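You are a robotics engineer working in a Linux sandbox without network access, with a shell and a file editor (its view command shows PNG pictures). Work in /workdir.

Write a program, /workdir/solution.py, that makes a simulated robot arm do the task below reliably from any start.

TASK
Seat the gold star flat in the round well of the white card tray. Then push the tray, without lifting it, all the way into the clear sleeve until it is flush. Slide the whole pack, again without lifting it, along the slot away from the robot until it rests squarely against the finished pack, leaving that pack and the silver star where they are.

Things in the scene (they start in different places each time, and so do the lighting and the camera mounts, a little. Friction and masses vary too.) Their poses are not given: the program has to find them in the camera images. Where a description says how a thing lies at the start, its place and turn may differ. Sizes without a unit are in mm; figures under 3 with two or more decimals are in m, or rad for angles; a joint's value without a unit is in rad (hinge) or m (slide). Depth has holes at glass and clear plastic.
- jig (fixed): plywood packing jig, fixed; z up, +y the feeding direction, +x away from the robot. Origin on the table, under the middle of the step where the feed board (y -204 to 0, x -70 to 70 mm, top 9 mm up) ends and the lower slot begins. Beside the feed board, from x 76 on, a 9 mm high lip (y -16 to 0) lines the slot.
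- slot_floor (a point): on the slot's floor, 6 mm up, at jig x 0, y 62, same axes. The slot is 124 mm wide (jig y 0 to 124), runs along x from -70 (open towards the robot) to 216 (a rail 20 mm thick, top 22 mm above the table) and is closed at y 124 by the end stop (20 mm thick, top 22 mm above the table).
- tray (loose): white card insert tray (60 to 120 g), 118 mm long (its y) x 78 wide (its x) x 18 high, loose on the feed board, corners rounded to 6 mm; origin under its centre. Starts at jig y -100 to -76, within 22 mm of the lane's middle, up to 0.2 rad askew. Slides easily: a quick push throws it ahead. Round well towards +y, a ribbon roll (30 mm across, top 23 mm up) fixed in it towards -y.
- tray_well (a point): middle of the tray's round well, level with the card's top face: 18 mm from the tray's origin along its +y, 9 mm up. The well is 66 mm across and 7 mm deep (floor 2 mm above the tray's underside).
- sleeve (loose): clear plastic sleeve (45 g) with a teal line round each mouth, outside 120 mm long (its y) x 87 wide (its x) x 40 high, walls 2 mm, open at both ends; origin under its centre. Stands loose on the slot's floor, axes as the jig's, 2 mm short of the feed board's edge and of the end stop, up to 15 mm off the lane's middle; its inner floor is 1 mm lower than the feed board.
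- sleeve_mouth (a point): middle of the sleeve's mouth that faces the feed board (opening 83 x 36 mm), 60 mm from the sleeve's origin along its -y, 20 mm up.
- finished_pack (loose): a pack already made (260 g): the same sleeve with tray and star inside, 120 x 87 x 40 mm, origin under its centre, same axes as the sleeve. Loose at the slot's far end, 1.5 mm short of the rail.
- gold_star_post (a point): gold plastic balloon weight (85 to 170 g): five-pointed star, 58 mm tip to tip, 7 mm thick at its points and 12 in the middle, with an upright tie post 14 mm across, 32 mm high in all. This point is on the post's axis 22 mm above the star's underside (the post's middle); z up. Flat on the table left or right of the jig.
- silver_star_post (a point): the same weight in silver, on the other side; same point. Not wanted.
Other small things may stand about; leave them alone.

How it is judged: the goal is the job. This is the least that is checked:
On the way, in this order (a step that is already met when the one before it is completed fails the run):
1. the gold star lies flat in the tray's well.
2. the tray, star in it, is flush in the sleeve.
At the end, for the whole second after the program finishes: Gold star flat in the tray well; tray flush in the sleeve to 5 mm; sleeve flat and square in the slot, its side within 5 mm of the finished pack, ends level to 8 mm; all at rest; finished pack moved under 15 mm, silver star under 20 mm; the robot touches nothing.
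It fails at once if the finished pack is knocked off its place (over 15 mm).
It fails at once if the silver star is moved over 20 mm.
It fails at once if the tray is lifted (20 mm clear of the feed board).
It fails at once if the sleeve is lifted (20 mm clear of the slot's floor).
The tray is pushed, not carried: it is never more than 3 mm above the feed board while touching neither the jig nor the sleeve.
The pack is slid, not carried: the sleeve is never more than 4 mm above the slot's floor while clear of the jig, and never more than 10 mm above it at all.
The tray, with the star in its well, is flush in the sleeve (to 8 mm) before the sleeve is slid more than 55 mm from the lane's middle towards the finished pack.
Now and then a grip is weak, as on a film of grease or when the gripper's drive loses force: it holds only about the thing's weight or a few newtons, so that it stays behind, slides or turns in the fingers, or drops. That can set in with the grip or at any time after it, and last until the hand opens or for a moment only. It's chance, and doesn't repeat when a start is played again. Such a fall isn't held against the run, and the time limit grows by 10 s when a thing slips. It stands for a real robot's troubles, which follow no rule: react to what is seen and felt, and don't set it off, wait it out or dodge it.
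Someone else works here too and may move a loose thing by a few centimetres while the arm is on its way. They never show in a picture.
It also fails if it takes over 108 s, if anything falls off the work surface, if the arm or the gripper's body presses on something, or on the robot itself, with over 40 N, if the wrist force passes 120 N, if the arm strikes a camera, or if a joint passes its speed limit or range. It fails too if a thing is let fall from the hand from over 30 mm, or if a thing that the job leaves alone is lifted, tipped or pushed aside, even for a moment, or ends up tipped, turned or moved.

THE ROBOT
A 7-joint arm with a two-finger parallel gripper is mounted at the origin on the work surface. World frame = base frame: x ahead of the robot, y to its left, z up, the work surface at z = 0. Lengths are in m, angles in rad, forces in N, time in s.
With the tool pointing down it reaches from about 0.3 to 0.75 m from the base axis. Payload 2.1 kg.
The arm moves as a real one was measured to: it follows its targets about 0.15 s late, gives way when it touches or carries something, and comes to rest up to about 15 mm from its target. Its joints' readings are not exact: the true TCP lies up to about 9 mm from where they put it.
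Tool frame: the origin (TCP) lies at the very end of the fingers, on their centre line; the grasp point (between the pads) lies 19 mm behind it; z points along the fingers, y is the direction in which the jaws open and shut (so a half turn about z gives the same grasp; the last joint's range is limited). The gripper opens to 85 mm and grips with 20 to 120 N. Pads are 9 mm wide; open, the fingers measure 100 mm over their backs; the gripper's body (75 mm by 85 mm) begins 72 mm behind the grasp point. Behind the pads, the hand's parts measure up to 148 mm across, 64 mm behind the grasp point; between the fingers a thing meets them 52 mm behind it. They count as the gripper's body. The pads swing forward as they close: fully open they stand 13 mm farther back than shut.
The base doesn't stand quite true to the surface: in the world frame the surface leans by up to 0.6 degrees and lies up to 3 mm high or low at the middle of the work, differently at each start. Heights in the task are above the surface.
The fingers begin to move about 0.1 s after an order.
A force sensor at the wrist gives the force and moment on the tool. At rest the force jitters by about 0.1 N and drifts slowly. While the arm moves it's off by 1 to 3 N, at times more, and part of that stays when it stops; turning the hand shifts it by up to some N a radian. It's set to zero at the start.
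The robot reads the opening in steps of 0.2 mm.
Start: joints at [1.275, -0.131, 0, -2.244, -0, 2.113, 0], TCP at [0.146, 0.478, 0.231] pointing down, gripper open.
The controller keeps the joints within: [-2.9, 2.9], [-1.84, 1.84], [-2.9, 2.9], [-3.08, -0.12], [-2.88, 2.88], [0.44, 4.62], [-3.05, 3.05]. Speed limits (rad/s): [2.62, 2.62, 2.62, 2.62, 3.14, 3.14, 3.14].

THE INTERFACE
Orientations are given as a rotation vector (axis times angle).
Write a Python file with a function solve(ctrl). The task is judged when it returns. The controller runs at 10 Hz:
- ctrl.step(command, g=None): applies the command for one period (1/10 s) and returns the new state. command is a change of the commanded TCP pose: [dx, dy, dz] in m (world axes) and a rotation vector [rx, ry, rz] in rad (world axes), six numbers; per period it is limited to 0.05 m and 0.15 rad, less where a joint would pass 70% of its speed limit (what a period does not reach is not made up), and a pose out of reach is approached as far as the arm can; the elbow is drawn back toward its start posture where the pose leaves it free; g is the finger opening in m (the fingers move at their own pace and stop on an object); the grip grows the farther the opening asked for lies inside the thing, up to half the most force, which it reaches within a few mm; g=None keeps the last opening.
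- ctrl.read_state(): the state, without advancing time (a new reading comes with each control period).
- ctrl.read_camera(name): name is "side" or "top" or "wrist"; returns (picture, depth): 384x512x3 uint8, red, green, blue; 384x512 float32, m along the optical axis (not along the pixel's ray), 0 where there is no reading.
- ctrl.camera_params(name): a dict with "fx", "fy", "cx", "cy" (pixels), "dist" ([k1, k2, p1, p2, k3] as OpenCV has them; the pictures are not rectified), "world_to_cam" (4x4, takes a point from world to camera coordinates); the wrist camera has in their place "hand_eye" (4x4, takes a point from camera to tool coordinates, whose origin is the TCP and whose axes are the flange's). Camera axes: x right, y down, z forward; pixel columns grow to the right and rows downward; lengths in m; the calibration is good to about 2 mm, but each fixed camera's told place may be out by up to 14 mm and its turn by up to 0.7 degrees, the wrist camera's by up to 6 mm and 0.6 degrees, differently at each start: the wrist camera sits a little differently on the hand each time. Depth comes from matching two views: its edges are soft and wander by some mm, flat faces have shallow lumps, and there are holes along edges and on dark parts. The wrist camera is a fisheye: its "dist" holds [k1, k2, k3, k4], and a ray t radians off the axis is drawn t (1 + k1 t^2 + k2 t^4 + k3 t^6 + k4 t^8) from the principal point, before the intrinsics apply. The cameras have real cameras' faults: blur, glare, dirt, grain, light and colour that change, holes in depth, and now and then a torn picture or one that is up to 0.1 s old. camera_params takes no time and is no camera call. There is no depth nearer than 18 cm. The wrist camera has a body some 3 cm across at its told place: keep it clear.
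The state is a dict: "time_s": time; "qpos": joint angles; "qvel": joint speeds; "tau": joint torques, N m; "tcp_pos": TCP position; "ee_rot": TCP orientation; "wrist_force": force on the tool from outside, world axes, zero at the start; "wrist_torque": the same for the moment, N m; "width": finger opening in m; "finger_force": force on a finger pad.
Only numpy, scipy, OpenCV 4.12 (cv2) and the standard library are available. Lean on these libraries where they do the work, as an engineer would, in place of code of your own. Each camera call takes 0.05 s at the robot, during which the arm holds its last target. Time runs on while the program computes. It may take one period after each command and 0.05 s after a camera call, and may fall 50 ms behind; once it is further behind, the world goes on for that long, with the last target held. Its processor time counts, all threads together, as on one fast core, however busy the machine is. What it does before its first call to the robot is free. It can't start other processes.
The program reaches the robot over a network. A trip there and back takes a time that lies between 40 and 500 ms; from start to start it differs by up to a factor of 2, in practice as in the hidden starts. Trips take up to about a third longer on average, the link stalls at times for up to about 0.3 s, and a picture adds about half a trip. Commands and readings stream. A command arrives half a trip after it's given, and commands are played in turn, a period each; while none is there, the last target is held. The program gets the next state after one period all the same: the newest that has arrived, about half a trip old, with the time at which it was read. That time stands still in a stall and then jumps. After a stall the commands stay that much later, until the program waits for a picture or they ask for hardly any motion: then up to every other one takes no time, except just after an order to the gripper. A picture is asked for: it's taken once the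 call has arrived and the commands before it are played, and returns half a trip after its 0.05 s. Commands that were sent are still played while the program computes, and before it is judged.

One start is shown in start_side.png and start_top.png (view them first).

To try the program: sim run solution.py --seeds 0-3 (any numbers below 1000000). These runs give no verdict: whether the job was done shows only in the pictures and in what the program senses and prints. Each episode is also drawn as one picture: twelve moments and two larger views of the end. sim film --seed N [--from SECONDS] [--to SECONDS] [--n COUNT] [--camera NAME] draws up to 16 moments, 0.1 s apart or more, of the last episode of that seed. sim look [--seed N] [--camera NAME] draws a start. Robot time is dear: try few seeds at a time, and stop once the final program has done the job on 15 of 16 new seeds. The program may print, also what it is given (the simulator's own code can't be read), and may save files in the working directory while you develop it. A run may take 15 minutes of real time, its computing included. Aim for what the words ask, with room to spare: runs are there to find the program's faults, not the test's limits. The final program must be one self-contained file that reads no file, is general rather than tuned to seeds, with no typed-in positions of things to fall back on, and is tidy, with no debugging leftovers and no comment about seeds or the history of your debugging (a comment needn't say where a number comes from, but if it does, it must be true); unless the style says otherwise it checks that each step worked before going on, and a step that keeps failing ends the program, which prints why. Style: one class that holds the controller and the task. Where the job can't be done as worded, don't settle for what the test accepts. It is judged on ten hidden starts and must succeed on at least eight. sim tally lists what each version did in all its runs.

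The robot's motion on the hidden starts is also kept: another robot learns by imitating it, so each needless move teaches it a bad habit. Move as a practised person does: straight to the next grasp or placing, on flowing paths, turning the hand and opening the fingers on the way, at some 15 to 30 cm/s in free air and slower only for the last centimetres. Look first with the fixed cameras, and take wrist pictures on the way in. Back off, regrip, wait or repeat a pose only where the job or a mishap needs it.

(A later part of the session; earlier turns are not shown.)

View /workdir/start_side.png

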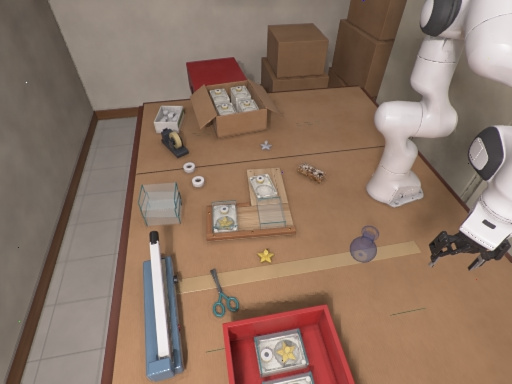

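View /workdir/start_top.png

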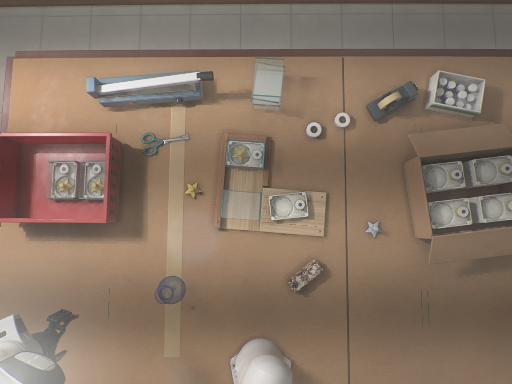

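```bash
cd /workdir; cat -n solution.py | sed -n 1,420p
```

```bash
cd /workdir; cat -n solution.py | sed -n '421,$p'
```

```bash
cd /workdir; cat dev/mk.py dev/show.py dev/off.py dev/probe1.py; sim tally; sim --help
```

```text
     1	"""Seat the gold star in the tray, push the tray into the sleeve, slide the pack home.
     2	
     3	Things are found by fitting their known outlines to the pictures: roughly with the top
     4	camera, then exactly with the wrist camera. All planning is done in the table frame, which
     5	is the world frame laid onto the table as the last picture saw it. A thing's pose is
     6	(x, y, yaw) and the hand's pose (x, y, z, yaw). At yaw 0 the jaws open along y and the
     7	wrist camera is on the robot's side of the hand. Units are m, rad, s and N.
     8	"""
     9	from collections import deque
    10	from types import SimpleNamespace
    11	
    12	import cv2
    13	import numpy as np
    14	from scipy.optimize import least_squares
    15	from scipy.spatial.transform import Rotation
    16	
    17	# The job's dimensions; heights are above the table.
    18	BOARD_Z, SLOT_Z = 0.009, 0.006
    19	TRAY_WIDTH, TRAY_LENGTH, RIM_Z = 0.078, 0.118, 0.027
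    20	WELL_Y, WELL_RADIUS, WELL_Z = 0.018, 0.033, 0.011
    21	ROLL_Y, ROLL_DIAMETER, ROLL_Z, ROLL_CORE_RADIUS = -0.036, 0.030, 0.032, 0.005
    22	SLEEVE_WIDTH, SLEEVE_LENGTH, ROOF_Z = 0.087, 0.120, 0.046
    23	PACK_X = 0.171
    24	STAR_RADIUS, STAR_WAIST, STAR_EDGE_Z, STAR_ARM_Z = 0.029, 0.014, 0.007, 0.008
    25	POST_DIAMETER, POST_MIDDLE_Z = 0.014, 0.022
    26	TOUCHING = -(SLEEVE_LENGTH + TRAY_LENGTH) / 2  # the tray's y in the sleeve's frame, nose at the mouth
    27	
    28	# The robot.
    29	PERIOD = 0.1
    30	LINKS = [(0, 0.333, 0), (0, 0, -1), (0, 0.316, 1), (0.0825, 0, 1),
    31	         (-0.0825, 0.384, -1), (0, 0, 1), (0.088, 0, 1)]  # a, d, alpha in quarter turns
    32	TOOL_LENGTH = 0.1914
    33	# Fitted to the arm's recorded motion; the friction is set a quarter low so as not to overshoot.
    34	JOINT_STIFFNESS = np.diag([25.0, 25.0, 60.0, 37.0, 20.0, 16.0, 9.0])
    35	FLANGE_STIFFNESS = np.diag([480.0] * 3 + [9.0] * 3)
    36	JOINT_FRICTION = 0.75 * np.array([0.56, 1.07, 1.0, 0.70, 0.57, 0.58, 0.27])
    37	ELBOW_RETURN = 0.06  # share of the elbow's swing that the controller takes back each period
    38	DOWN = Rotation.from_rotvec([np.pi, 0, 0])
    39	PAD_HALF_WIDTH = 0.0045
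    40	FINGER_HALF_WIDTH = 0.008  # the fingers widen from the tips; this is at the height of the sleeve's roof
    41	HAND_HALF_SIZE = np.array([0.040, 0.070])
    42	WORK_CENTRE = np.array([0.52, 0.0, 0.0])  # middle of the arm's reach
    43	
    44	# How the job is done.
    45	FAST, BRISK, SLOW, CREEP, TURN_RATE = 0.28, 0.16, 0.08, 0.035, 1.2
    46	TRANSIT_Z, HOVER_Z, ROLL_GRIP_Z, PUSH_Z = 0.17, 0.085, 0.0225, 0.0155
    47	POST_GRIP_Z = 0.016
    48	OPEN, ROLL_OPEN, SPREAD = 0.042, 0.038, 0.060  # ROLL_OPEN fits between the tray's corner posts
    49	NOSE_IN = 0.022  # the tray is steered in this far; the star's post is then still outside
    50	PUSH_LEAN = 0.17  # fingertips ahead, so that they meet the tray before the fingers meet the sleeve
    51	BUMP_FORCE, JAM_FORCE = 10.0, 22.0
    52	SURE_ROLL = 0.85  # match score above which a dark spot is taken for the ribbon roll's core
    53	TRIES = 4
    54	TIME_LIMIT = 104.0
    55	
    56	
    57	# ---------------------------------------------------------------------------- geometry
    58	
    59	def wrap(angle):
    60	    return (angle + np.pi) % (2 * np.pi) - np.pi
    61	
    62	
    63	def turned(xy, angle):
    64	    c, s = np.cos(angle), np.sin(angle)
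    65	    return np.asarray(xy) @ np.array([[c, s], [-s, c]])
    66	
    67	
    68	def compose(frame, x, y, yaw=0.0):
    69	    """The pose that lies at (x, y, yaw) in a frame."""
    70	    return np.r_[frame[:2] + turned([x, y], frame[2]), frame[2] + yaw]
    71	
    72	
    73	def relative(frame, pose):
    74	    """A pose as seen from a frame."""
    75	    return np.r_[turned(pose[:2] - frame[:2], -frame[2]), wrap(pose[2] - frame[2])]
    76	
    77	
    78	def at_height(pose, z):
    79	    return np.array([pose[0], pose[1], z, pose[2]])
    80	
    81	
    82	def rigid(rotation, position):
    83	    matrix = np.eye(4)
    84	    matrix[:3, :3], matrix[:3, 3] = rotation.as_matrix(), position
    85	    return matrix
    86	
    87	
    88	def moved(matrix, points):
    89	    return points @ matrix[:3, :3].T + matrix[:3, 3]
    90	
    91	
    92	def jacobians(joints, *points):
    93	    """The arm's Jacobian at each of some points that move with the tool."""
    94	    frame, axes, origins = np.eye(4), [], []
    95	    for (a, d, alpha), angle in zip(LINKS, joints):
    96	        twist = Rotation.from_rotvec([alpha * np.pi / 2, 0, 0])
    97	        frame = frame @ rigid(twist * Rotation.from_rotvec([0, 0, angle]), twist.apply([a, 0, d]))
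    98	        axes.append(frame[:3, 2])
    99	        origins.append(frame[:3, 3])
   100	    return [np.c_[np.cross(axes, point - np.array(origins)), axes].T for point in points]
   101	
   102	
   103	def tip_setback(opening):
   104	    """How far the fingertips stand behind the TCP."""
   105	    return 0.013 * (opening / 0.085) ** 2.7
   106	
   107	
   108	def outline(corners, bottom, top, margin=0.0, spacing=0.003):
   109	    """Edge samples of an upright prism whose corners run anticlockwise.
   110	
   111	    Each row is x, y, outward normal (2), bottom, top. `bottom` may differ from side to side.
   112	    """
   113	    rows = []
   114	    sides = zip(corners, np.roll(corners, -1, axis=0), np.broadcast_to(bottom, len(corners)))
   115	    for start, end, low in sides:
   116	        length = np.linalg.norm(end - start)
   117	        along = (end - start) / length
   118	        count = max(1, round((length - 2 * margin) / spacing))
   119	        for distance in margin + (np.arange(count) + 0.5) / count * (length - 2 * margin):
   120	            rows.append([*(start + distance * along), along[1], -along[0], low, top])
   121	    return np.array(rows)
   122	
   123	
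   124	def rectangle(width, length):
   125	    return np.array([[1, -1], [1, 1], [-1, 1], [-1, -1]]) * [width / 2, length / 2]
   126	
   127	
   128	def rosette(radii, count):
   129	    angles = np.arange(count) * 2 * np.pi / count
   130	    return np.resize(radii, count)[:, None] * np.c_[np.cos(angles), np.sin(angles)]
   131	
   132	
   133	# A wall of the tray looks white in light and like the wood in shade, so half its height is counted.
   134	TRAY = outline(rectangle(TRAY_WIDTH, TRAY_LENGTH), (BOARD_Z + RIM_Z) / 2, RIM_Z, margin=0.006)
   135	SLEEVE = outline(rectangle(SLEEVE_WIDTH, SLEEVE_LENGTH), [SLOT_Z, ROOF_Z] * 2, ROOF_Z, margin=0.003)
   136	STAR = outline(rosette([STAR_RADIUS, STAR_WAIST], 10), 0.0, STAR_EDGE_Z, margin=0.003, spacing=0.002)
   137	ROLL_CORE = outline(rosette([ROLL_CORE_RADIUS], 16), ROLL_Z, ROLL_Z)
   138	
   139	
   140	# ------------------------------------------------------------------------------ vision
   141	
   142	def project(view, points):
   143	    """Pixels of table-frame points."""
   144	    local = moved(np.linalg.inv(view.pose), points.reshape(-1, 1, 3))
   145	    lens = cv2.fisheye if view.lens.fisheye else cv2
   146	    pixels = lens.projectPoints(local, np.zeros(3), np.zeros(3), view.lens.matrix, view.lens.dist)[0]
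   147	    return pixels.reshape(*points.shape[:-1], 2).astype(np.float32)
   148	
   149	
   150	def sample(image, pixels):
   151	    return cv2.remap(image, pixels, None, cv2.INTER_LINEAR)
   152	
   153	
   154	def plan_view(view, centre, z, cells, cell):
   155	    """The pixel seen at each cell of a level square grid; rows run along y, columns along x."""
   156	    to_camera = np.linalg.inv(view.pose)
   157	    corner = moved(to_camera, np.r_[centre - cells // 2 * cell, z])
   158	    homography = np.linalg.inv(np.c_[to_camera[:3, :2] * cell, corner])
   159	    lens = cv2.fisheye if view.lens.fisheye else cv2
   160	    maps = lens.initUndistortRectifyMap(view.lens.matrix, view.lens.dist, np.eye(3), homography,
   161	                                        (cells, cells), cv2.CV_32FC1)
   162	    return cv2.merge(maps)
   163	
   164	
   165	def silhouette(view, shape, pose, lift):
   166	    """The edge points of a shape that bound it as seen from the camera, and their normals."""
   167	    xy, normals = turned(shape[:, :2], pose[2]) + pose[:2], turned(shape[:, 2:4], pose[2])
   168	    facing = np.sum(normals * (view.pose[:2, 3] - xy), axis=1) > 0
   169	    return np.c_[xy, np.where(facing, shape[:, 4], shape[:, 5]) + lift], normals
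   170	
   171	
   172	def search(view, image, shape, guess, reach, turn, contrast, lift=0.0):
   173	    """Best pose of a bright shape within `reach` and `turn` of a guess, and its score (0 to 1)."""
   174	    cell = 0.0015 if view.lens.fisheye else 0.003
   175	    radius = np.linalg.norm(shape[:, :2], axis=1).max()
   176	    half, slack = int(radius * 1.1 / cell) + 12, int(reach / cell)
   177	    eye, level = view.pose[:3, 3], shape[:, 5].max() + lift
   178	    pixels = plan_view(view, guess[:2], level, 2 * (half + slack) + 1, cell)
   179	    plan = cv2.GaussianBlur(sample(image, pixels), (0, 0), 0.8)
   180	    slope = cv2.merge([cv2.Sobel(plan, -1, 1, 0, scale=0.5), cv2.Sobel(plan, -1, 0, 1, scale=0.5)])
   181	    strength = np.sqrt(slope[..., 0] ** 2 + slope[..., 1] ** 2 + contrast ** 2)
   182	    slope *= (sample(view.clear, pixels) / strength)[..., None]
   183	    best, steps = (guess, 0.0), int(np.ceil(turn * radius / (2 * cell)))
   184	    for yaw in guess[2] + np.linspace(-turn, turn, 2 * steps + 1):
   185	        points, normals = silhouette(view, shape, np.r_[guess[:2], yaw], lift)
   186	        flat = eye + (points - eye) * (eye[2] - level) / (eye[2] - points[:, 2:])
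   187	        column, row = np.clip(np.round((flat[:, :2] - guess[:2]) / cell).astype(int), -half, half).T
   188	        template = np.zeros((2 * half + 1, 2 * half + 1, 2), np.float32)
   189	        np.add.at(template, (row + half, column + half), -normals / len(shape))
   190	        _, score, _, place = cv2.minMaxLoc(cv2.matchTemplate(slope, template, cv2.TM_CCORR))
   191	        if score > best[1]:
   192	            best = np.r_[guess[:2] + (np.array(place) - slack) * cell, yaw], score
   193	    return best
   194	
   195	
   196	def find_edges(view, image, points, normals, reach):
   197	    """Along each normal: where the image falls off most steeply, and by how much."""
   198	    offsets = np.linspace(-reach, reach, 25)
   199	    pixels = project(view, points[:, None] + offsets[:, None] * normals[:, None])
   200	    fall = -np.gradient(cv2.GaussianBlur(sample(image, pixels), (7, 1), 1.5), offsets, axis=1)
   201	    peak = np.clip(fall.argmax(axis=1), 1, len(offsets) - 2)
   202	    before, top, after = (fall[np.arange(len(fall)), peak + i] for i in (-1, 0, 1))
   203	    shift = 0.5 * (before - after) / np.minimum(before - 2 * top + after, -1e-6)
   204	    seen = (sample(view.clear, pixels)[:, 6:-6].min(axis=1) > 0.9) & (np.abs(shift) <= 0.5)
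   205	    return offsets[peak] + shift * (offsets[1] - offsets[0]), np.where(seen, np.maximum(top, 0), 0)
   206	
   207	
   208	def solve_offsets(design, offsets, strength):
   209	    """The robust least-squares correction that explains measured edge offsets."""
   210	    weight = np.minimum(strength / (np.percentile(strength, 70) + 1e-6), 1.0)
   211	    fit = least_squares(lambda x: np.r_[weight * (design @ x - offsets * 1e3), 0.05 * x],
   212	                        np.zeros(design.shape[1]),
   213	                        lambda x: np.r_[weight[:, None] * design, 0.05 * np.eye(len(x))],
   214	                        loss="cauchy", f_scale=0.6, xtol=1e-3, ftol=1e-4)
   215	    return fit.x / 1e3
   216	
   217	
   218	def refine(view, image, shape, pose, lift=0.0):
   219	    """Fit a bright shape's pose to its edges, allowing for the even swelling that blur causes."""
   220	    radius = np.linalg.norm(shape[:, :2], axis=1).max()
   221	    for reach in (0.005, 0.003) if view.lens.fisheye else (0.007, 0.005):
   222	        points, normals = silhouette(view, shape, pose, lift)
   223	        edges = find_edges(view, image, points, np.c_[normals, np.zeros(len(shape))], reach)
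   224	        lever = np.sum(turned(points[:, :2] - pose[:2], np.pi / 2) * normals, axis=1)
   225	        design = np.c_[normals, lever / radius, np.full(len(shape), 0.2)]
   226	        pose = pose + solve_offsets(design, *edges)[:3] / [1, 1, radius]
   227	    return pose
   228	
   229	
   230	def locate(view, image, shape, guess, reach, turn, contrast, least=0.4):
   231	    """The exact pose of a bright shape near a guess, or None if it is not seen there."""
   232	    pose, score = search(view, image, shape, guess, reach, turn, contrast)
   233	    return refine(view, image, shape, pose) if score >= least else None
   234	
   235	
   236	def glass_spots(view):
   237	    """Where glass stands, roughly: it leaves wide holes in the depth."""
   238	    rays = view.lens.rays[::3, ::3][cv2.blur(view.glass, (5, 5))[::3, ::3] > 0.97] @ view.pose[:3, :3].T
   239	    return view.pose[:2, 3] + rays[:, :2] * (ROOF_Z - view.pose[2, 3]) / rays[:, 2:]
   240	
   241	
   242	def star_support(view, star, lift):
   243	    """Height and slope of what a star lies on, from the depth of its arms; None without depth."""
   244	    arms = turned(np.vstack([rosette([radius], 5) for radius in (0.018, 0.020, 0.022)]), star[2])
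   245	    pixels = project(view, np.c_[arms + star[:2], np.full(len(arms), lift + STAR_ARM_Z)])
   246	    column, row = np.clip(np.round(pixels).astype(int), 0, [511, 383]).T
   247	    seen = (view.depth[row, column] > 0) & (view.clear[row, column] > 0)
   248	    if seen.sum() < 5:
   249	        return None
   250	    points = moved(view.pose, view.lens.rays[row, column] * view.depth[row, column, None])[seen]
   251	    design = np.c_[np.ones(seen.sum()), arms[seen]]
   252	    fit = least_squares(lambda x: np.r_[design @ x - points[:, 2], 0.01 * x[1:]],
   253	                        [np.median(points[:, 2]), 0, 0], loss="soft_l1", f_scale=0.001, x_scale=[1, 50, 50])
   254	    return fit.x[0] - STAR_ARM_Z, fit.x[1:]
   255	
   256	
   257	def fit_table(points, anchor):
   258	    """The table frame that keeps the x and y of an anchor point, from world points of a scene."""
   259	    design = np.c_[points[:, :2] - anchor[:2], np.ones(len(points))]
   260	    plane = np.array([0.0, 0.0, np.percentile(points[:, 2], 30)])
   261	    for band in (0.02, 0.01, 0.005, 0.003, 0.002, 0.002, 0.002, 0.002):
   262	        above = points[:, 2] - design @ plane
   263	        flat = (above < band) & (above > -0.03)  # things stand on the table, so only high points are dropped
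   264	        plane = np.linalg.lstsq(design[flat], points[flat, 2], rcond=None)[0]
   265	    lean = Rotation.from_rotvec([plane[1], -plane[0], 0])
   266	    return rigid(lean, anchor - lean.apply([anchor[0], anchor[1], anchor[2] - plane[2]]))
   267	
   268	
   269	# -------------------------------------------------------------------------------- task
   270	
   271	class PackingJob:
   272	    """The controller, what is known of the scene, and the steps of the job.
   273	
   274	    A step returns None when it has worked, or else a few words on what went wrong.
   275	    """
   276	
   277	    def __init__(self, ctrl):
   278	        self.ctrl = ctrl
   279	        self.lenses = {name: self.read_lens(name) for name in ("top", "side", "wrist")}
   280	        self.hand_eye = np.array(ctrl.camera_params("wrist")["hand_eye"])
   281	        self.state = ctrl.read_state()
   282	        self.table = np.eye(4)
   283	        self.target = self.hand()
   284	        self.sent = self.aim = np.array(self.state["tcp_pos"]), Rotation.from_rotvec(self.state["ee_rot"])
   285	        self.drift, self.elbow, self.trim, self.delay = np.zeros(7), 0.0, np.zeros(3), 0.4
   286	        self.history = deque([(self.aim[0], self.trim)] * 14, maxlen=14)
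   287	        self.lean = 0.0
   288	        self.star = self.tray = self.sleeve = self.pack = self.obstacles = None
   289	        self.star_z, self.star_slope = 0.0, np.zeros(2)
   290	        self.grip_height = None  # of the fingertips above the star's underside, while it is held
   291	
   292	    def run(self):
   293	        self.repeat(self.calibrate_wrist_camera, "the wrist camera does not see the fingertips")
   294	        self.repeat(self.survey, "the top camera does not show the jig, the tray and the gold star")
   295	        self.repeat(self.seat_star, "the gold star could not be seated in the well")
   296	        self.repeat(self.insert_tray, "the tray could not be pushed flush into the sleeve")
   297	        self.repeat(self.slide_pack, "the pack could not be slid against the finished pack")
   298	
   299	    def repeat(self, step, failure):
   300	        for number in range(TRIES):
   301	            trouble = step(retry=number > 0)
   302	            if trouble is None:
   303	                return
   304	            print(f"{self.state['time_s']:.1f} s: {trouble}")
   305	        raise RuntimeError(failure)
   306	
   307	    # ------------------------------------------------------------------------- motion
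   308	
   309	    def tool(self):
   310	        return rigid(Rotation.from_rotvec(self.state["ee_rot"]), self.state["tcp_pos"])
   311	
   312	    def hand(self):
   313	        """The measured pose of the hand."""
   314	        pose = np.linalg.inv(self.table) @ self.tool()
   315	        return np.r_[pose[:3, 3], wrap(np.arctan2(pose[1, 0], pose[0, 0]) + 0.4) - 0.4]
   316	
   317	    def step(self, target, opening=None, free=(1, 1, 1)):
   318	        """Command one period; the arm's offset is learnt along the `free` axes."""
   319	        if self.state["time_s"] > TIME_LIMIT:
   320	            raise RuntimeError("the time is up")
   321	        self.target = np.array(target)
   322	        position = moved(self.table, self.target[:3])
   323	        rotation = Rotation.from_matrix(self.table[:3, :3]) * Rotation.from_euler("ZY", [target[3], self.lean]) * DOWN
   324	        lead = self.friction_lead(position + self.trim, rotation)
   325	        shift = position + self.trim + lead[:3] - self.sent[0]
   326	        turn = (Rotation.from_rotvec(lead[3:]) * rotation * self.sent[1].inv()).as_rotvec()
   327	        shift /= max(1.0, np.linalg.norm(shift) / 0.045)
   328	        turn /= max(1.0, np.linalg.norm(turn) / 0.145)
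   329	        self.sent = self.sent[0] + shift, Rotation.from_rotvec(turn) * self.sent[1]
   330	        self.history.appendleft((position, self.trim))
   331	        last_time = self.state["time_s"]
   332	        self.state = self.ctrl.step(np.r_[shift, turn], opening)
   333	        if self.state["time_s"] > last_time:
   334	            self.update_trim(np.array(free))
   335	
   336	    def friction_lead(self, position, rotation):
   337	        """How far the command must run ahead of a new aim to overcome the joints' friction."""
   338	        tool = self.tool()
   339	        at_tcp, at_flange = jacobians(self.state["qpos"], tool[:3, 3], tool[:3, 3] - TOOL_LENGTH * tool[:3, 2])
   340	        inverse = np.linalg.pinv(at_tcp)
   341	        twist = np.r_[position - self.aim[0], (rotation * self.aim[1].inv()).as_rotvec()]
   342	        turns = inverse @ twist - ELBOW_RETURN * self.elbow * (np.eye(7) - inverse @ at_tcp)[2]
   343	        self.aim, self.elbow = (position, rotation), self.elbow + turns[2]
   344	        self.drift = np.clip(self.drift + turns / 0.001, -1, 1)
   345	        stiffness = JOINT_STIFFNESS + at_flange.T @ FLANGE_STIFFNESS @ at_flange
   346	        return at_tcp @ np.linalg.solve(stiffness, JOINT_FRICTION * self.drift)
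   347	
   348	    def update_trim(self, free):
   349	        """Learn the arm's offset from the earlier target that it is now passing."""
   350	        ages = np.arange(0, len(self.history) - 1, 0.1)
   351	        past = np.array(self.history).reshape(-1, 6)
   352	        past = np.array([np.interp(ages, np.arange(len(past)), column) for column in past.T]).T
   353	        errors = past[:, :3] - self.state["tcp_pos"]
   354	        cost = np.sum((errors / 0.002) ** 2, axis=1) + ((ages * PERIOD - self.delay) / 0.15) ** 2
   355	        now = cost[:-1].argmin()
   356	        speed = np.linalg.norm(past[now, :3] - past[now + 1, :3]) / (0.1 * PERIOD)
   357	        if speed > 0.1:
   358	            self.delay += 0.2 * (ages[now] * PERIOD - self.delay)
   359	        elif speed < 0.08 and np.linalg.norm(errors[now] * free) > 0.0005:
   360	            change = past[now, 3:] + errors[now] - self.trim
   361	            self.trim = np.clip(self.trim + 0.28 * free * change, -0.012, 0.012)
   362	
   363	    def move(self, *legs, opening=None, free=(1, 1, 1), gate=(0.0, 0.0), holding=0.0, lean=0.0,
   364	             limit=BUMP_FORCE):
   365	        """Flow through legs of (hand pose, speed). False if a bump or a lost grip cut it short.
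   366	
   367	        With a `gate` of (distance, tolerance), that last distance is entered only once the hand
   368	        is that near the last leg's line. `holding` is the width of what the fingers hold.
   369	        `lean` tips the fingers towards the camera's side; `limit` is the force that ends the move.
   370	        """
   371	        poses, times = [self.target], [0.0]
   372	        for pose, speed in legs:
   373	            change = pose - poses[-1]
   374	            times.append(times[-1] + max(np.linalg.norm(change[:3]) / speed, abs(change[3]) / TURN_RATE, 1e-3))
   375	            poses.append(pose)
   376	        window = np.hanning(7)[1:-1]
   377	        clock = np.arange(1 - len(window), np.ceil(times[-1] / PERIOD) + len(window)) * PERIOD
   378	        path = deque(np.array([np.convolve(np.interp(clock, times, column), window / window.sum(), "valid")
   379	                               for column in np.transpose(poses)]).T[1:])
   380	        goal, line = poses[-1][:3], (poses[-1] - poses[-2])[:3]
   381	        rest_force, patience = np.array(self.state["wrist_force"]), 15
   382	        while path:
   383	            if patience and np.linalg.norm(path[0][:3] - goal) < gate[0]:
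   384	                off_line = np.linalg.norm(np.cross((self.hand()[:3] - goal) * free, line)) / np.linalg.norm(line)
   385	                patience = patience - 1 if off_line > gate[1] else 0
   386	                if patience:
   387	                    path.appendleft(self.target)
   388	            self.lean += np.clip(lean - self.lean, -0.025, 0.025)
   389	            self.step(path.popleft(), opening, free)
   390	            allowed = limit + 3.0 * abs(self.target[3] - poses[0][3])  # turning shifts the force reading
   391	            if np.linalg.norm(self.state["wrist_force"] - rest_force) > allowed:
   392	                self.unload(np.zeros(3))
   393	                self.pause(3)
   394	                return False
   395	            if self.state["width"] < holding - 0.007:
   396	                return False
   397	        return True
   398	
   399	    def unload(self, trim):
   400	        """Stop pressing on whatever the hand touches, and go back to a trim learnt in free air."""
   401	        self.target[:3], self.trim = self.hand()[:3], trim
   402	        self.history.extend([(np.array(self.state["tcp_pos"]), trim)] * len(self.history))
   403	
   404	    def pause(self, periods, opening=None, free=(0, 0, 0)):
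   405	        for _ in range(periods):
   406	            self.step(self.target, opening, free)
   407	
   408	    def wait_for(self, done, opening=None, free=(0, 0, 0), patience=14):
   409	        """Hold the target until a condition is met, and tell whether it was."""
   410	        for _ in range(patience):
   411	            if done():
   412	                return True
   413	            self.step(self.target, opening, free)
   414	        return done()
   415	
   416	    def rise(self, z):
   417	        if self.target[2] < z:
   418	            self.move((np.r_[self.target[:2], z, self.target[3]], BRISK))
   419	
   420	    def over_tray(self, y, z):
```

```text
   421	        """The hand pose on the tray's centre line: jaws across it and camera ahead, if the wrist can."""
   422	        x, y, yaw = compose(self.tray, 0, y, -np.pi / 2)
   423	        bearing = np.arctan2(y, x)
   424	        return np.array([x, y, z, bearing + np.clip(wrap(yaw - bearing + 0.2) - 0.2, -2.8, 2.8)])
   425	
   426	    # ------------------------------------------------------------------------- seeing
   427	
   428	    def read_lens(self, name):
   429	        params = self.ctrl.camera_params(name)
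   430	        matrix = np.array([[params["fx"], 0, params["cx"]], [0, params["fy"], params["cy"]], [0, 0, 1]])
   431	        dist, fisheye = np.array(params["dist"], float), name == "wrist"
   432	        pixels = np.indices((512, 384), float).T.reshape(-1, 1, 2)
   433	        rays = (cv2.fisheye if fisheye else cv2).undistortPoints(pixels, matrix, dist).reshape(384, 512, 2)
   434	        return SimpleNamespace(matrix=matrix, dist=dist, fisheye=fisheye, rays=np.dstack([rays, np.ones((384, 512))]),
   435	                               mount=None if fisheye else np.linalg.inv(params["world_to_cam"]))
   436	
   437	    def look(self, name="wrist"):
   438	        """Take a picture. A wrist picture also renews the table frame around the hand."""
   439	        lens = self.lenses[name]
   440	        picture, depth = self.ctrl.read_camera(name)
   441	        self.state = self.ctrl.read_state()
   442	        self.history.extend([self.history[0]] * len(self.history))
   443	        camera = self.tool() @ self.hand_eye if lens.fisheye else lens.mount
   444	        centre = self.state["tcp_pos"] if lens.fisheye else WORK_CENTRE
   445	        points = moved(camera, (lens.rays[::4, ::4] * depth[::4, ::4, None])[depth[::4, ::4] > 0])
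   446	        near = np.linalg.norm(points[:, :2] - centre[:2], axis=1) < 0.33
   447	        table = fit_table(points[near], centre)
   448	        if lens.fisheye:
   449	            self.target[:3] = moved(np.linalg.inv(table) @ self.table, self.target[:3])
   450	            self.table = table
   451	        red, green, blue = cv2.split(cv2.log(cv2.GaussianBlur(picture.astype(np.float32), (0, 0), 0.6) + 8))
   452	        view = SimpleNamespace(
   453	            lens=lens, pose=np.linalg.inv(table) @ camera, depth=depth, points=moved(np.linalg.inv(table), points),
   454	            light=green, pale=blue - red, white=blue - green, gold=green - 0.55 * red - 0.45 * blue, clear=np.ones_like(green),
   455	            glass=cv2.blur((depth == 0).astype(np.float32), (3, 3)))
   456	        if lens.fisheye:
   457	            self.mask_hand(view)
   458	        return view
   459	
   460	    def mask_hand(self, view):
   461	        """Mark the pixels that the hand hides."""
   462	        inner, tip = self.state["width"] / 2, -tip_setback(self.state["width"])
   463	        parts = [(0.006, inner - 0.001, inner + 0.009, tip + 0.001, tip - 0.05),
   464	                 (0.018, inner - 0.002, inner + 0.030, tip - 0.043, -0.075),
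   465	                 (0.018, inner + 0.01, 0.078, -0.072, -0.10)]
   466	        to_table = view.pose @ np.linalg.inv(self.hand_eye)
   467	        for half_x, near_y, far_y, front, back in parts:
   468	            for side in (-1, 1):
   469	                box = np.array([[x, side * y, z] for x in (-half_x, half_x) for y in (near_y, far_y)
   470	                                for z in (front, back)])
   471	                hull = cv2.convexHull(project(view, moved(to_table, box)))
   472	                cv2.fillConvexPoly(view.clear, np.round(hull).astype(np.int32), 0.0)
   473	        view.clear[int(hull[..., 1].mean()):] = 0.0
   474	
   475	    def calibrate_wrist_camera(self, retry):
   476	        """Correct the wrist camera's told place by where it sees the open fingertips."""
   477	        view = self.look()
   478	        view.clear[:] = 1.0
   479	        inner, tip = self.state["width"] / 2, -tip_setback(self.state["width"])
   480	        rows = []
   481	        for side in (-1, 1):
   482	            rows += [[PAD_HALF_WIDTH, side * inner, tip - back, 0, -side, 0] for back in np.linspace(0.004, 0.034, 12)]
   483	            rows += [[-PAD_HALF_WIDTH, side * (inner + y), tip, -1, 0, 0] for y in np.linspace(0.0015, 0.005, 6)]
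   484	        points, normals = np.hsplit(np.array(rows), 2)
   485	
   486	        def seen_with(shift):
   487	            return SimpleNamespace(lens=view.lens, clear=view.clear,
   488	                                   pose=rigid(Rotation.identity(), shift) @ self.hand_eye)
   489	
   490	        grid = np.mgrid[-8:9:2, -8:9:2, -8:9:2].reshape(3, 1, -1).T / 1e3
   491	        outside, inside = (sample(view.light, project(seen_with(np.zeros(3)), points + gap * normals - grid))
   492	                           for gap in (0.002, -0.002))
   493	        contrast = np.tanh((outside - inside) / 0.6).mean(axis=1)
   494	        if contrast.max() < 0.3:
   495	            return "the fingertips are not clear in the picture"
   496	        shift = grid[contrast.argmax(), 0]
   497	        for reach in (0.004, 0.003, 0.003):
   498	            camera = seen_with(shift)
   499	            edges = find_edges(camera, -cv2.exp(view.light), points, normals, reach)
   500	            across = np.cross(points - camera.pose[:3, 3], np.where(normals[:, :1], [0, 1, 0], [0, 0, 1]))
   501	            shift = shift + solve_offsets(-across / np.sum(across * normals, axis=1)[:, None], *edges)
   502	        self.hand_eye = seen_with(shift).pose
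   503	        return None
   504	
   505	    def survey(self, retry):
   506	        """Find everything roughly with the top camera."""
   507	        view = self.look("top")
   508	        first, score = search(view, view.glass, SLEEVE, WORK_CENTRE, 0.26, 0.3, 0.3)
   509	        second, other_score = max((search(view, view.glass, SLEEVE, compose(first, side * PACK_X, 0), 0.06, 0.15, 0.3)
   510	                                   for side in (-1, 1)), key=lambda found: found[1])
   511	        if min(score, other_score) < 0.4:
   512	            return "the sleeve and the finished pack are not both in sight"
   513	        self.sleeve, self.pack = sorted((first, second), key=lambda pose: pose[0])
   514	        self.obstacles = np.r_[view.points[view.points[:, 2] > 0.06, :2], glass_spots(view)]
   515	        if not self.find_tray(view, compose(self.sleeve, 0, -0.16), 0.07, np.pi / 2):
   516	            return "the tray is not in sight"
   517	        self.tray = max((self.tray, compose(self.tray, 0, 0, np.pi)), key=lambda tray: self.find_roll(view, tray)[1])
   518	        if not self.find_loose_star(view):
   519	            return "the gold star is not in sight"
   520	        return None
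   521	
   522	    def find_tray(self, view, guess, reach, turn):
   523	        """Find the tray by the edges that rise from the wood's colour all the way to white."""
   524	        pixels = plan_view(view, guess[:2], RIM_Z, 60, 0.004)
   525	        around = sample(view.white, pixels)[sample(view.clear, pixels) > 0.9]
   526	        if not around.size:
   527	            return False
   528	        wood, card = np.percentile(around, [25, 97])
   529	        tray, score = search(view, np.maximum(view.white, np.float32(wood + card) / 2), TRAY, guess, reach, turn,
   530	                             0.12 * max(card - wood, 0.1))
   531	        if score < 0.25:
   532	            return False
   533	        self.tray = refine(view, view.white, TRAY, tray)
   534	        roll, score = self.find_roll(view, self.tray)
   535	        x, y, _ = relative(self.tray, roll)
   536	        if score > SURE_ROLL and abs(x) < 0.002:
   537	            self.tray = compose(self.tray, 0, y - ROLL_Y)
   538	        return True
   539	
   540	    def find_tray_inside(self, view):
   541	        """Find a tray that is mostly in the sleeve by its ribbon roll."""
   542	        roll, score = self.find_roll(view, compose(self.sleeve, 0, -0.02), 0.03)
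   543	        x, y, _ = relative(self.sleeve, roll)
   544	        if score < SURE_ROLL or abs(x) > 0.006:
   545	            return False
   546	        self.tray = compose(self.sleeve, x, y - ROLL_Y)
   547	        return True
   548	
   549	    def find_roll(self, view, tray, reach=0.005):
   550	        """The dark core of the ribbon roll, which tells the tray's ends apart, and its score."""
   551	        roll, score = search(view, -view.light, ROLL_CORE, compose(tray, 0, ROLL_Y), reach, 0.0, 0.15)
   552	        return refine(view, -view.light, ROLL_CORE, roll), score
   553	
   554	    def find_sleeve(self, view):
   555	        sleeve = locate(view, view.pale, SLEEVE, self.sleeve, 0.06, 0.1, 0.12)
   556	        if sleeve is not None:
   557	            self.sleeve = sleeve
   558	        return sleeve is not None
   559	
   560	    def find_pack(self, view):
   561	        pack = locate(view, view.pale, SLEEVE, self.pack, 0.04, 0.1, 0.12)
   562	        if pack is not None:
   563	            self.pack = pack
   564	        return pack is not None
   565	
   566	    def find_star(self, view, guess, reach, lifts=(0.0,), least=0.35):
   567	        """Find the gold star near a guess, at about one of some heights, and how it lies."""
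   568	        (star, score), lift = max(((search(view, view.gold, STAR, guess, reach, np.pi / 5, 0.1, lift), lift)
   569	                                   for lift in lifts), key=lambda found: found[0][1])
   570	        if score < least:
   571	            return False
   572	        star = refine(view, view.gold, STAR, star, lift)
   573	        height, slope = view.lens.fisheye and star_support(view, star, lift) or (lift, np.zeros(2))
   574	        if abs(height - lift) > 0.004:
   575	            eye = view.pose[:3, 3]
   576	            star[:2] = eye[:2] + (star[:2] - eye[:2]) * (eye[2] - height) / (eye[2] - lift)
   577	            star, lift = refine(view, view.gold, STAR, star, height), height
   578	        self.star, self.star_z = star, lift
   579	        self.star_slope = slope if np.linalg.norm(slope) > 0.08 else np.zeros(2)
   580	        return True
   581	
   582	    def find_loose_star(self, view, lifts=(0.0,)):
   583	        """Search widely for the gold star, passing over those that are under plastic."""
   584	        view.clear = view.clear * (cv2.blur(view.glass, (9, 9)) < 0.9)
   585	        centre, reach = (np.r_[self.target[:2], 0], 0.18) if view.lens.fisheye else (WORK_CENTRE, 0.48)
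   586	        return self.find_star(view, centre, reach, lifts, least=0.5)
   587	
   588	    def star_seated(self):
   589	        well = compose(self.tray, 0, WELL_Y)
   590	        tips = turned(rosette([STAR_RADIUS], 5), self.star[2]) + self.star[:2] - well[:2]
   591	        return np.linalg.norm(tips, axis=1).max() < WELL_RADIUS + 0.0015 and self.star_z < WELL_Z + 0.005
   592	
   593	    def tray_astray(self):
   594	        """Whether the tray must be turned round before its well leads into the sleeve."""
   595	        return abs(relative(self.sleeve, self.tray)[2]) > 0.5
   596	
   597	    def tray_started(self):
   598	        """Whether the tray's nose is squarely inside the sleeve."""
   599	        x, y, yaw = relative(self.sleeve, self.tray)
   600	        return y > TOUCHING + 0.008 and abs(x) < 0.008 and abs(yaw) < 0.1
   601	
   602	    def step_back(self, z, opening):
   603	        """After a mishap: let go, rise and take a wrist picture."""
   604	        self.pause(3, opening=opening)
   605	        self.rise(z)
   606	        self.pause(2)
   607	        return self.look()
   608	
   609	    # ----------------------------------------------------------- step 1: seat the star
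   610	
   611	    def seat_star(self, retry):
   612	        if self.grip_height is None or self.state["width"] < POST_DIAMETER - 0.007:
   613	            self.grip_height = None
   614	            if retry:
   615	                view = self.step_back(0.12, ROLL_OPEN)
   616	                tray_seen = self.find_tray(view, self.tray, 0.05, 0.45)
   617	                if self.find_loose_star(view, (0.0, WELL_Z, ROOF_Z)):
   618	                    if tray_seen and self.star_seated():
   619	                        return None
   620	                elif not any(self.find_loose_star(self.look(name)) for name in ("top", "side")):
   621	                    return "the gold star is not in sight"
   622	            trouble = self.pick_star()
   623	            if trouble:
   624	                return trouble
   625	        return self.place_star()
   626	
   627	    def star_yaw(self, wanted, obstacles):
   628	        """The yaw for the grasp, near a wanted one, that keeps the hand off tall things."""
   629	        yaws = np.clip(wanted + np.linspace(-1.5, 1.5, 21), -2.0, 2.0)
   630	        near = obstacles - self.star[:2]
   631	        near = near[np.linalg.norm(near, axis=1) < 0.15]
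   632	        room = [np.linalg.norm(turned(near, -yaw) / HAND_HALF_SIZE, axis=1).min(initial=1.6) for yaw in yaws]
   633	        return yaws[np.argmax(room - 0.12 * np.abs(yaws - wanted))]
   634	
   635	    def pick_star(self):
   636	        halfway = (self.target[3] + self.over_tray(0, 0)[3]) / 2
   637	        hover = np.r_[self.star[:2], self.star_z + HOVER_Z, self.star_yaw(halfway, self.obstacles)]
   638	        distance = np.linalg.norm(hover[:2] - self.target[:2])
   639	        legs = [(hover, FAST)]
   640	        if distance > 0.2:
   641	            glide = hover + (self.target - hover) * 0.1 / distance
   642	            legs.insert(0, (np.r_[glide[:2], TRANSIT_Z, glide[3]], FAST))
   643	        if not self.move(*legs, opening=OPEN):
   644	            return "the hand met something on the way to the star"
   645	        self.pause(2)
   646	        view = self.look()
   647	        if not self.find_star(view, self.star, 0.07, (self.star_z,)):
   648	            return "the gold star is not where it was"
   649	        post = self.star[:2] - POST_MIDDLE_Z * self.star_slope
   650	        yaw = self.star_yaw(hover[3], np.r_[self.obstacles, view.points[view.points[:, 2] > 0.06, :2]])
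   651	        grasp = np.r_[post, self.star_z + POST_GRIP_Z, yaw]
   652	        if not self.move((grasp + [0, 0, 0.030, 0], BRISK), (grasp, CREEP), gate=(0.004, 0.002)):
   653	            return "the fingers met something on the way down to the star"
   654	        self.wait_for(lambda: self.state["width"] < POST_DIAMETER + 0.002, opening=0.0)
   655	        self.wait_for(lambda: self.state["finger_force"] > 15, patience=3)
   656	        if abs(self.state["width"] - POST_DIAMETER) > 0.007:
   657	            return "the fingers missed the star's post"
   658	        self.grip_height = self.hand()[2] - self.star_z
   659	        return None
   660	
   661	    def place_star(self):
   662	        lifted = np.r_[self.target[:2], max(HOVER_Z, self.target[2]), self.target[3]]
   663	        if not self.move((lifted, BRISK), (self.over_tray(-0.008, HOVER_Z), FAST), holding=POST_DIAMETER):
   664	            return "the star was not brought to the tray"
   665	        for last_try in (False, True):
   666	            self.pause(2)
   667	            view, hand = self.look(), self.hand()
   668	            if not self.find_star(view, np.r_[hand[:2], 0], 0.012, (hand[2] - self.grip_height,), least=0.2):
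   669	                return "the star is not seen in the fingers"
   670	            if not self.find_tray(view, self.tray, 0.06, 0.45):
   671	                return "the tray is not where it was"
   672	            seat = self.over_tray(WELL_Y, WELL_Z + hand[2] - self.star_z)
   673	            seat[:2] -= turned(self.star[:2] - hand[:2], seat[3] - hand[3])
   674	            lowered = self.move((seat + [0, 0, 0.030, 0], BRISK), (seat, CREEP),
   675	                                gate=(0.012, 0.0015), holding=POST_DIAMETER)
   676	            if self.state["width"] < POST_DIAMETER - 0.007:
   677	                return "the star slipped out of the fingers"
   678	            if lowered and self.wait_for(lambda: self.hand()[2] < seat[2] + 0.004, free=(1, 1, 0)):
   679	                break
   680	            if not last_try:
   681	                self.rise(seat[2] + 0.04)
   682	            elif self.hand()[2] > seat[2] + 0.012:
   683	                return "the star does not go down into the well"
   684	        self.pause(3, opening=OPEN)
   685	        self.grip_height = None
   686	        view = self.look()
   687	        if not (self.find_tray(view, self.tray, 0.02, 0.15)
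   688	                and self.find_star(view, compose(self.tray, 0, WELL_Y), 0.015, (WELL_Z,), least=0.25)
   689	                and self.star_seated()):
   690	            return "the star is not flat in the well"
   691	        return None
   692	
   693	    # --------------------------------------------------------- step 2: insert the tray
   694	
   695	    def insert_tray(self, retry):
   696	        if retry:
   697	            if self.lean:
   698	                self.move(*self.back_off(HOVER_Z))
   699	            view = self.step_back(HOVER_Z, ROLL_OPEN)
   700	            inside = not self.tray_astray() and self.find_sleeve(view) and self.find_tray_inside(view)
   701	            if not (inside or self.find_tray(view, self.tray, 0.06, 1.0)):
   702	                return "the tray is not in sight"
   703	            if self.tray_started() and relative(self.sleeve, self.tray)[1] > TOUCHING + 0.045:
   704	                return self.push_tray()
   705	        return self.take_tray() or self.steer_tray() or self.push_tray()
   706	
   707	    def take_tray(self):
   708	        """Run the open fingers along the tray's centre line to the ribbon roll and grip it lightly."""
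   709	        grasp = self.over_tray(ROLL_Y, ROLL_GRIP_Z)
   710	        above = grasp + [0, 0, 0.005 if self.target[2] < ROLL_Z + 0.01 else 0.025, 0]
   711	        if not self.move((above, 0.1), (grasp, CREEP), opening=OPEN, gate=(0.001, 0.0018)):
   712	            return "the fingers met something on the way to the ribbon roll"
   713	        self.pause(4, opening=ROLL_DIAMETER - 0.008)
   714	        view = self.look()
   715	        if not (self.find_tray(view, self.tray, 0.04, 0.15) and (self.tray_astray() or self.find_sleeve(view))):
   716	            return "the tray and the sleeve are not both in sight"
   717	        if np.linalg.norm(compose(self.tray, 0, ROLL_Y)[:2] - self.hand()[:2]) > 0.007 \
   718	                or self.state["width"] < ROLL_DIAMETER - 0.007:
   719	            return "the fingers missed the ribbon roll"
   720	        return None
   721	
   722	    def slide_tray(self, *legs, gate=(0.0, 0.0)):
   723	        """Slide the gripped tray through legs of (tray pose, speed), bearing down on it lightly."""
   724	        hand = self.hand()
   725	        hold = relative(self.tray, hand[[0, 1, 3]])
   726	        path = [(at_height(compose(pose, *hold), hand[2] - 0.001), speed) for pose, speed in legs]
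   727	        arrived = self.move(*path, free=(1, 1, 0), gate=gate, holding=ROLL_DIAMETER, limit=1.4 * BUMP_FORCE)
   728	        self.tray = compose(self.target[[0, 1, 3]], *relative(hold, np.zeros(3)))
   729	        return arrived
   730	
   731	    def steer_tray(self):
   732	        """Square the tray up, well first like the finished pack's, and start it into the mouth."""
   733	        ahead, trim = self.hand()[3] + np.pi / 2, self.trim
   734	        self.tray[2] = ahead + wrap(self.tray[2] - ahead)
   735	        if self.tray_astray():
   736	            x, y, _ = relative(self.sleeve, self.tray)
   737	            change = compose(self.sleeve, x, min(y, TOUCHING - 0.045)) - self.tray
   738	            legs = [(self.tray + change * [min(1, 4 * part), min(1, 4 * part), part], SLOW)
   739	                    for part in np.linspace(0.1, 1, 10)]
   740	            if not self.slide_tray(*legs):
   741	                return "the tray could not be turned round"
   742	            self.pause(3, free=(1, 1, 0))
   743	            view = self.look()
   744	            if not (self.find_tray(view, self.tray, 0.03, 0.4) and self.find_sleeve(view)):
   745	                return "the tray did not turn with the hand"
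   746	        if not self.slide_tray((compose(self.sleeve, 0, TOUCHING - 0.014), SLOW),
   747	                               (compose(self.sleeve, 0, TOUCHING + NOSE_IN), CREEP), gate=(NOSE_IN + 0.002, 0.002)):
   748	            return "the tray did not enter the sleeve"
   749	        self.pause(1)
   750	        self.pause(2, opening=ROLL_OPEN)
   751	        view = self.look()
   752	        self.unload(trim)
   753	        if not (self.find_tray(view, self.tray, 0.03, 0.2) and self.find_sleeve(view) and self.tray_started()):
   754	            return "the tray is not in the sleeve's mouth"
   755	        return None
   756	
   757	    def push_tray(self):
   758	        """Step over the tray's end wall and push it with both fingertips until it is flush."""
   759	        over, trim = max(RIM_Z + 0.011, self.target[2]), self.trim
   760	        behind = self.over_tray(-TRAY_LENGTH / 2 - PAD_HALF_WIDTH - 0.014, PUSH_Z)
   761	        flush = compose(self.sleeve, 0, -TRAY_LENGTH / 2 - PAD_HALF_WIDTH, -np.pi / 2)
   762	        legs = [(np.r_[self.target[:2], over, self.target[3]], SLOW), (np.r_[behind[:2], over, behind[3]], BRISK),
   763	                (behind, SLOW)]
   764	        if relative(self.sleeve, self.tray)[1] < -0.01:
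   765	            legs.append((at_height(compose(flush, 0.008, 0), PUSH_Z), SLOW))
   766	        legs.append((at_height(compose(flush, -0.011, 0), PUSH_Z), CREEP))
   767	        self.move(*legs, free=(1, 0, 1), lean=PUSH_LEAN, limit=JAM_FORCE)
   768	        self.pause(2)
   769	        view = self.look()
   770	        self.unload(trim)
   771	        if not (self.find_sleeve(view) and self.find_pack(view)):
   772	            return "the sleeve and the finished pack are not both in sight"
   773	        if not self.find_tray_inside(view) or abs(relative(self.sleeve, self.tray)[1]) > 0.003:
   774	            return "the tray is not flush"
   775	        print("flush",relative(self.sleeve, self.tray)*1e3)
   776	        return None
   777	
   778	    def back_off(self, z):
   779	        """Legs that draw the fingers level away from the sleeve's mouth and only then raise them."""
   780	        back = self.target + np.r_[turned([0, -0.018], self.sleeve[2]), 0, 0]
   781	        return (back, SLOW), (np.r_[back[:2], z, back[3]], BRISK)
   782	
   783	    # ---------------------------------------------------------- step 3: slide the pack
   784	
   785	    def slide_pack(self, retry):
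   786	        off_centre = relative(self.sleeve, self.tray)[0]
   787	        z, over = PUSH_Z - tip_setback(SPREAD), ROOF_Z + 0.012
   788	        if retry:
   789	            self.rise(over)
   790	            self.move((at_height(compose(self.sleeve, 0, -SLEEVE_LENGTH / 2, -np.pi / 2), HOVER_Z), BRISK))
   791	            self.pause(2)
   792	            view = self.look()
   793	            if not (self.find_sleeve(view) and self.find_pack(view)):
   794	                return "the sleeve and the finished pack are not both in sight"
   795	            self.tray = compose(self.sleeve, off_centre, 0)
   796	        contact = compose(self.sleeve, -SLEEVE_WIDTH / 2 - FINGER_HALF_WIDTH, 0)
   797	        beside = compose(contact, -0.015, 0)
   798	        home = compose(contact, relative(self.sleeve, self.pack)[0] - SLEEVE_WIDTH + 0.003, 0)
   799	        force, trim = np.array(self.state["wrist_force"]), self.trim
   800	        legs = [] if retry else list(self.back_off(over))
   801	        legs += [(at_height(beside, over), BRISK), (at_height(beside, z), SLOW)]
   802	        if relative(contact, home)[0] > 0.015:
   803	            legs.append((at_height(compose(home, -0.012, 0), z), SLOW))
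   804	        if self.move(*legs, (at_height(home, z), CREEP), opening=SPREAD):
   805	            self.wait_for(lambda: relative(home, self.hand()[[0, 1, 3]])[0] > -0.001
   806	                          or self.state["finger_force"] > 2, free=(1, 1, 0))
   807	        self.unload(trim)
   808	        hand = self.hand()[[0, 1, 3]]
   809	        if self.target[2] < RIM_Z:
   810	            self.sleeve = compose(self.sleeve, relative(contact, hand)[0], 0)
   811	            self.tray = compose(self.sleeve, off_centre, 0)
   812	        clear = compose(hand, -0.02, 0)
   813	        self.move((at_height(clear, self.target[2]), SLOW), (at_height(compose(clear, -0.01, 0), HOVER_Z), BRISK))
   814	        return self.check_packs(off_centre)
   815	
   816	    def check_packs(self, off_centre):
   817	        """Tell from the two ribbon rolls in the side picture whether the packs lie side by side."""
   818	        view = self.look("side")
   819	        (ours, finished), scores = zip(*(self.find_roll(view, pose, 0.03) for pose in (self.tray, self.pack)))
   820	        if min(scores) < 0.6:
   821	            return "the two packs are not both in sight"
   822	        along, across = turned(finished[:2] - ours[:2], -self.sleeve[2])
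   823	        gap = along + off_centre - SLEEVE_WIDTH
   824	        print(f"gap {gap*1e3:.1f} across {across*1e3:.1f} off {off_centre*1e3:.1f}")
   825	        if gap > 0.0035 or abs(across) > 0.008:
   826	            return f"the pack is {gap * 1e3:.0f} mm from the finished pack and {across * 1e3:.0f} mm out of line"
   827	        return None
   828	
   829	
   830	def solve(ctrl):
   831	    try:
   832	        PackingJob(ctrl).run()
   833	    except RuntimeError as failure:
   834	        print(f"Stopped: {failure}")
```

```text
"""solution.py + recorder -> dev/rec.py"""
import sys
src=open('/workdir/solution.py').read()
extra=open(sys.argv[1]).read() if len(sys.argv)>1 else ''
open('/workdir/dev/rec.py','w').write(src+'''
import pickle,time as _t,os,traceback
class Rec:
    def __init__(s,c): s.c=c;s.log=[];s.pics=[];s.ev=[];s.job=None;s.P={n:c.camera_params(n) for n in('top','side','wrist')};s.cpu=None;s.lastpic=False
    def camera_params(s,n): return s.P[n]
    def read_state(s): return s.c.read_state()
    def step(s,cmd,g=None):
        if s.lastpic: s.pics[-1]['cpu']=_t.process_time()-s.cpu
        s.lastpic=False
        st=s.c.step(cmd,g);j=s.job
        s.log.append(dict(cmd=np.array(cmd),g=g,st=st,target=j.target.copy(),table=j.table.copy(),trim=j.trim.copy(),sent=(j.sent[0].copy(),j.sent[1].as_rotvec()),aim=(j.aim[0].copy(),j.aim[1].as_rotvec()),delay=j.delay,npic=len(s.pics)))
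        return st
    def read_camera(s,n):
        if s.lastpic: s.pics[-1]['cpu']=_t.process_time()-s.cpu
        im,d=s.c.read_camera(n);j=s.job
        s.pics.append(dict(name=n,im=im,d=d,st=s.c.read_state(),k=len(s.log),cpu=0,hand_eye=j.hand_eye.copy(),know={k:np.copy(getattr(j,k)) for k in('star','star_z','tray','sleeve','pack')}));s.cpu=_t.process_time();s.lastpic=True
        return im,d
def _trace(name):
    f=getattr(PackingJob,name)
    def g(self,*a,**k):
        self.ctrl.ev.append((name,len(self.ctrl.log),len(self.ctrl.pics),self.state['time_s']));return f(self,*a,**k)
    setattr(PackingJob,name,g)
for _n in 'pick_star place_star take_tray steer_tray push_tray slide_pack grip'.split():
    if hasattr(PackingJob,_n): _trace(_n)
'''+extra+'''
def solve(ctrl):
    r=Rec(ctrl);j=r.job=PackingJob(r)
    try: j.run();print('done')
    except RuntimeError as e: print('Stopped:',e)
    except Exception: print(traceback.format_exc())
    k=len([f for f in os.listdir('/workdir/dev/data') if f.startswith('run')])
    pickle.dump(dict(P=r.P,log=r.log,pics=r.pics,ev=r.ev,know={k:np.copy(getattr(j,k)) for k in('star','star_z','tray','sleeve','pack')}),open(f'/workdir/dev/data/run{k}.pkl','wb'))
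    print('run',k,'cpu',[round(p['cpu'],2) for p in r.pics],'delay %.2f'%j.delay,'handeye',np.round((j.hand_eye-r.P['wrist']['hand_eye'])[:3,3]*1e3,1))
''')
exec(open('/workdir/dev/off.py').read())
D=pickle.load(open(f'/workdir/dev/data/run{sys.argv[1]}.pkl','rb'))
a,b=(float(sys.argv[2]),float(sys.argv[3])) if len(sys.argv)>2 else (0,0)
ev={e[1]:e[0] for e in D['ev']};pk={p['k'] for p in D['pics']}
for k,l in enumerate(D['log']):
    s=l['st']
    if not a<=s['time_s']<=b: continue
    if k in pk: print('-- picture')
    if k in ev: print('--',ev[k])
    h=moved(np.linalg.inv(l['table']),s['tcp_pos'])
    print('%.2f'%s['time_s'],l['target'][:3]*1e3,'%.0f'%np.degrees(l['target'][3]),'h',h*1e3,'trim',l['trim']*1e3,'F',s['wrist_force'],'w%.1f f%.0f'%(s['width']*1e3,s['finger_force']))
O=[]
for i,p in enumerate(D['pics']):
    if p['name']!='wrist' or i==0: continue
    f=Fake(D['P'],p);j=PackingJob(f);j.hand_eye=p['hand_eye'];v=j.look()
    k=D['pics'][i+1]['know'] if i+1<len(D['pics']) else D['know']
    print(i,'%.1f'%p['st']['time_s'],'hand',j.hand()[:3]*1e3,'%.1f'%np.degrees(j.hand()[3]),'star',mm(k['star']),'%.1f'%(k['star_z']*1e3),'tray',mm(k['tray']),'sleeve',mm(k['sleeve']),'pack',mm(k['pack']),'tilt',np.degrees(j.table[2,:2]))
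    v.clear[:]=1
    o=draw(v,p['im'],[(TRAY,k['tray'],0),(SLEEVE,k['sleeve'],0),(SLEEVE,k['pack'],0),(STAR,k['star'],k['star_z'])],k=3)[150:830,480:1120].copy()
    cv2.putText(o,'%d %.1fs'%(i,p['st']['time_s']),(5,20),0,.7,(0,255,0),2);O.append(o)
O=O[:9]
while len(O)%3:O.append(O[0]*0)
cv2.imwrite('/tmp/z.png',cv2.vconcat([cv2.hconcat(O[i:i+3]) for i in range(0,len(O),3)]))
import sys;sys.path.insert(0,'/workdir')
import pickle,cv2,numpy as np,time
import solution as S
from solution import *
np.set_printoptions(precision=1,suppress=True,linewidth=200)
cv2.setNumThreads(1)
class Fake:
    def __init__(s,P,pic): s.P=P;s.pic=pic
    def camera_params(s,n): return s.P[n]
    def read_state(s): return s.pic['st']
    def read_camera(s,n): assert n==s.pic['name'];return s.pic['im'],s.pic['d']
def mm(p): return None if p is None else np.r_[p[:2]*1e3,np.degrees(p[2])]
def draw(view,im,items,centre=None,half=70,k=4):
    o=cv2.resize(im[...,::-1],None,fx=k,fy=k,interpolation=cv2.INTER_CUBIC)
    m=cv2.resize(view.clear,None,fx=k,fy=k)<.5;o[m]=o[m]//2+np.uint8([60,0,0])
    for shape,pose,lift in items:
        if pose is None: continue
        for u in project(view,silhouette(view,shape,pose,lift)[0]): cv2.circle(o,(int((u[0]+.5)*k),int((u[1]+.5)*k)),1,(0,0,255),-1)
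    return o
import numpy as np, pickle, time, os
from scipy.spatial.transform import Rotation as R
def solve(ctrl):
    log=[];pics=[]
    P={n:ctrl.camera_params(n) for n in('top','side','wrist')}
    s=ctrl.read_state(); print(s); print(P)
    p=np.array(s['tcp_pos']); r=R.from_rotvec(s['ee_rot'])
    def pic(n):
        t0=ctrl.read_state()['time_s']; im,d=ctrl.read_camera(n); s=ctrl.read_state()
        s2=ctrl.step(np.zeros(6)); log.append((p.copy(),r.as_rotvec(),s2))
        print(n,t0,s['time_s'],s2['time_s']); pics.append((n,im,d,s,s2))
    def go(q,yaw,T,g=None,hold=6):
        nonlocal p,r
        r1=R.from_euler('z',yaw)*R.from_rotvec([np.pi,0,0]); p0=p.copy(); w=(r1*r.inv()).as_rotvec(); r0=r
        n=int(T*10)
        for i in range(1,n+hold+1):
            u=min(i/n,1);u=u*u*(3-2*u)
            pn=p0+(np.array(q)-p0)*u; rn=R.from_rotvec(w*u)*r0
            s=ctrl.step(np.r_[pn-p,(rn*r.inv()).as_rotvec()],g); p=pn;r=rn
            log.append((p.copy(),r.as_rotvec(),s))
    pic('top');pic('side');pic('wrist')
    go([.45,.2,.2],0,2.2); pic('wrist')
    go([.46,0,.1],0,1.5,.04); pic('wrist');pic('top');pic('side')
    go([.46,-.08,.08],np.pi/2,2,.04); pic('wrist')
    go([.46,-.08,.08],-np.pi/2+.01,.1*0+3.5,.0) if False else None
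    go([.46,-.08,.08],0,1.8,.014,0); go([.46,-.08,.08],-np.pi/2,1.8,.014); pic('wrist')
    go([.46,-.05,.08],-np.pi/2,2,.0,5); pic('wrist')
    go([.48,-.05,.08],-np.pi/2,2,.0,5)
    go([.48,-.05,.07],-np.pi/2,1,.085,10); pic('wrist')
    k=len(os.listdir('/workdir/dev/data'))
    pickle.dump((P,log,pics),open(f'/workdir/dev/data/probe{k}.pkl','wb'))
version 1, dev/probe1.py: 1 runs, on seeds 3; peak wrist force 2 N, highest fall 0 mm, largest shift of a thing to be left alone 0 mm
version 2, dev/rec.py: 1 runs, on seeds 3; peak wrist force 12 N, highest fall 24 mm, largest shift of a thing to be left alone 0 mm
version 3, dev/rec.py: 1 runs, on seeds 3; peak wrist force 13 N, highest fall 2 mm, largest shift of a thing to be left alone 1 mm
version 4, dev/rec.py: 1 runs, on seeds 11; peak wrist force 16 N, highest fall 0 mm, largest shift of a thing to be left alone 0 mm
version 5, dev/rec.py: 1 runs, on seeds 11; peak wrist force 8 N, highest fall 0 mm, largest shift of a thing to be left alone 0 mm
version 6, dev/rec.py: 1 runs, on seeds 11; peak wrist force 8 N, highest fall 0 mm, largest shift of a thing to be left alone 0 mm
version 7, dev/rec.py: 4 runs, on seeds 0-2,6; peak wrist force 19 N, highest fall 0 mm, largest shift of a thing to be left alone 2 mm
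The program as it stands hasn't run.
usage: sim [-h] {run,look,film,tally} ...

positional arguments:
  {run,look,film,tally}

options:
  -h, --help            show this help message and exit
```

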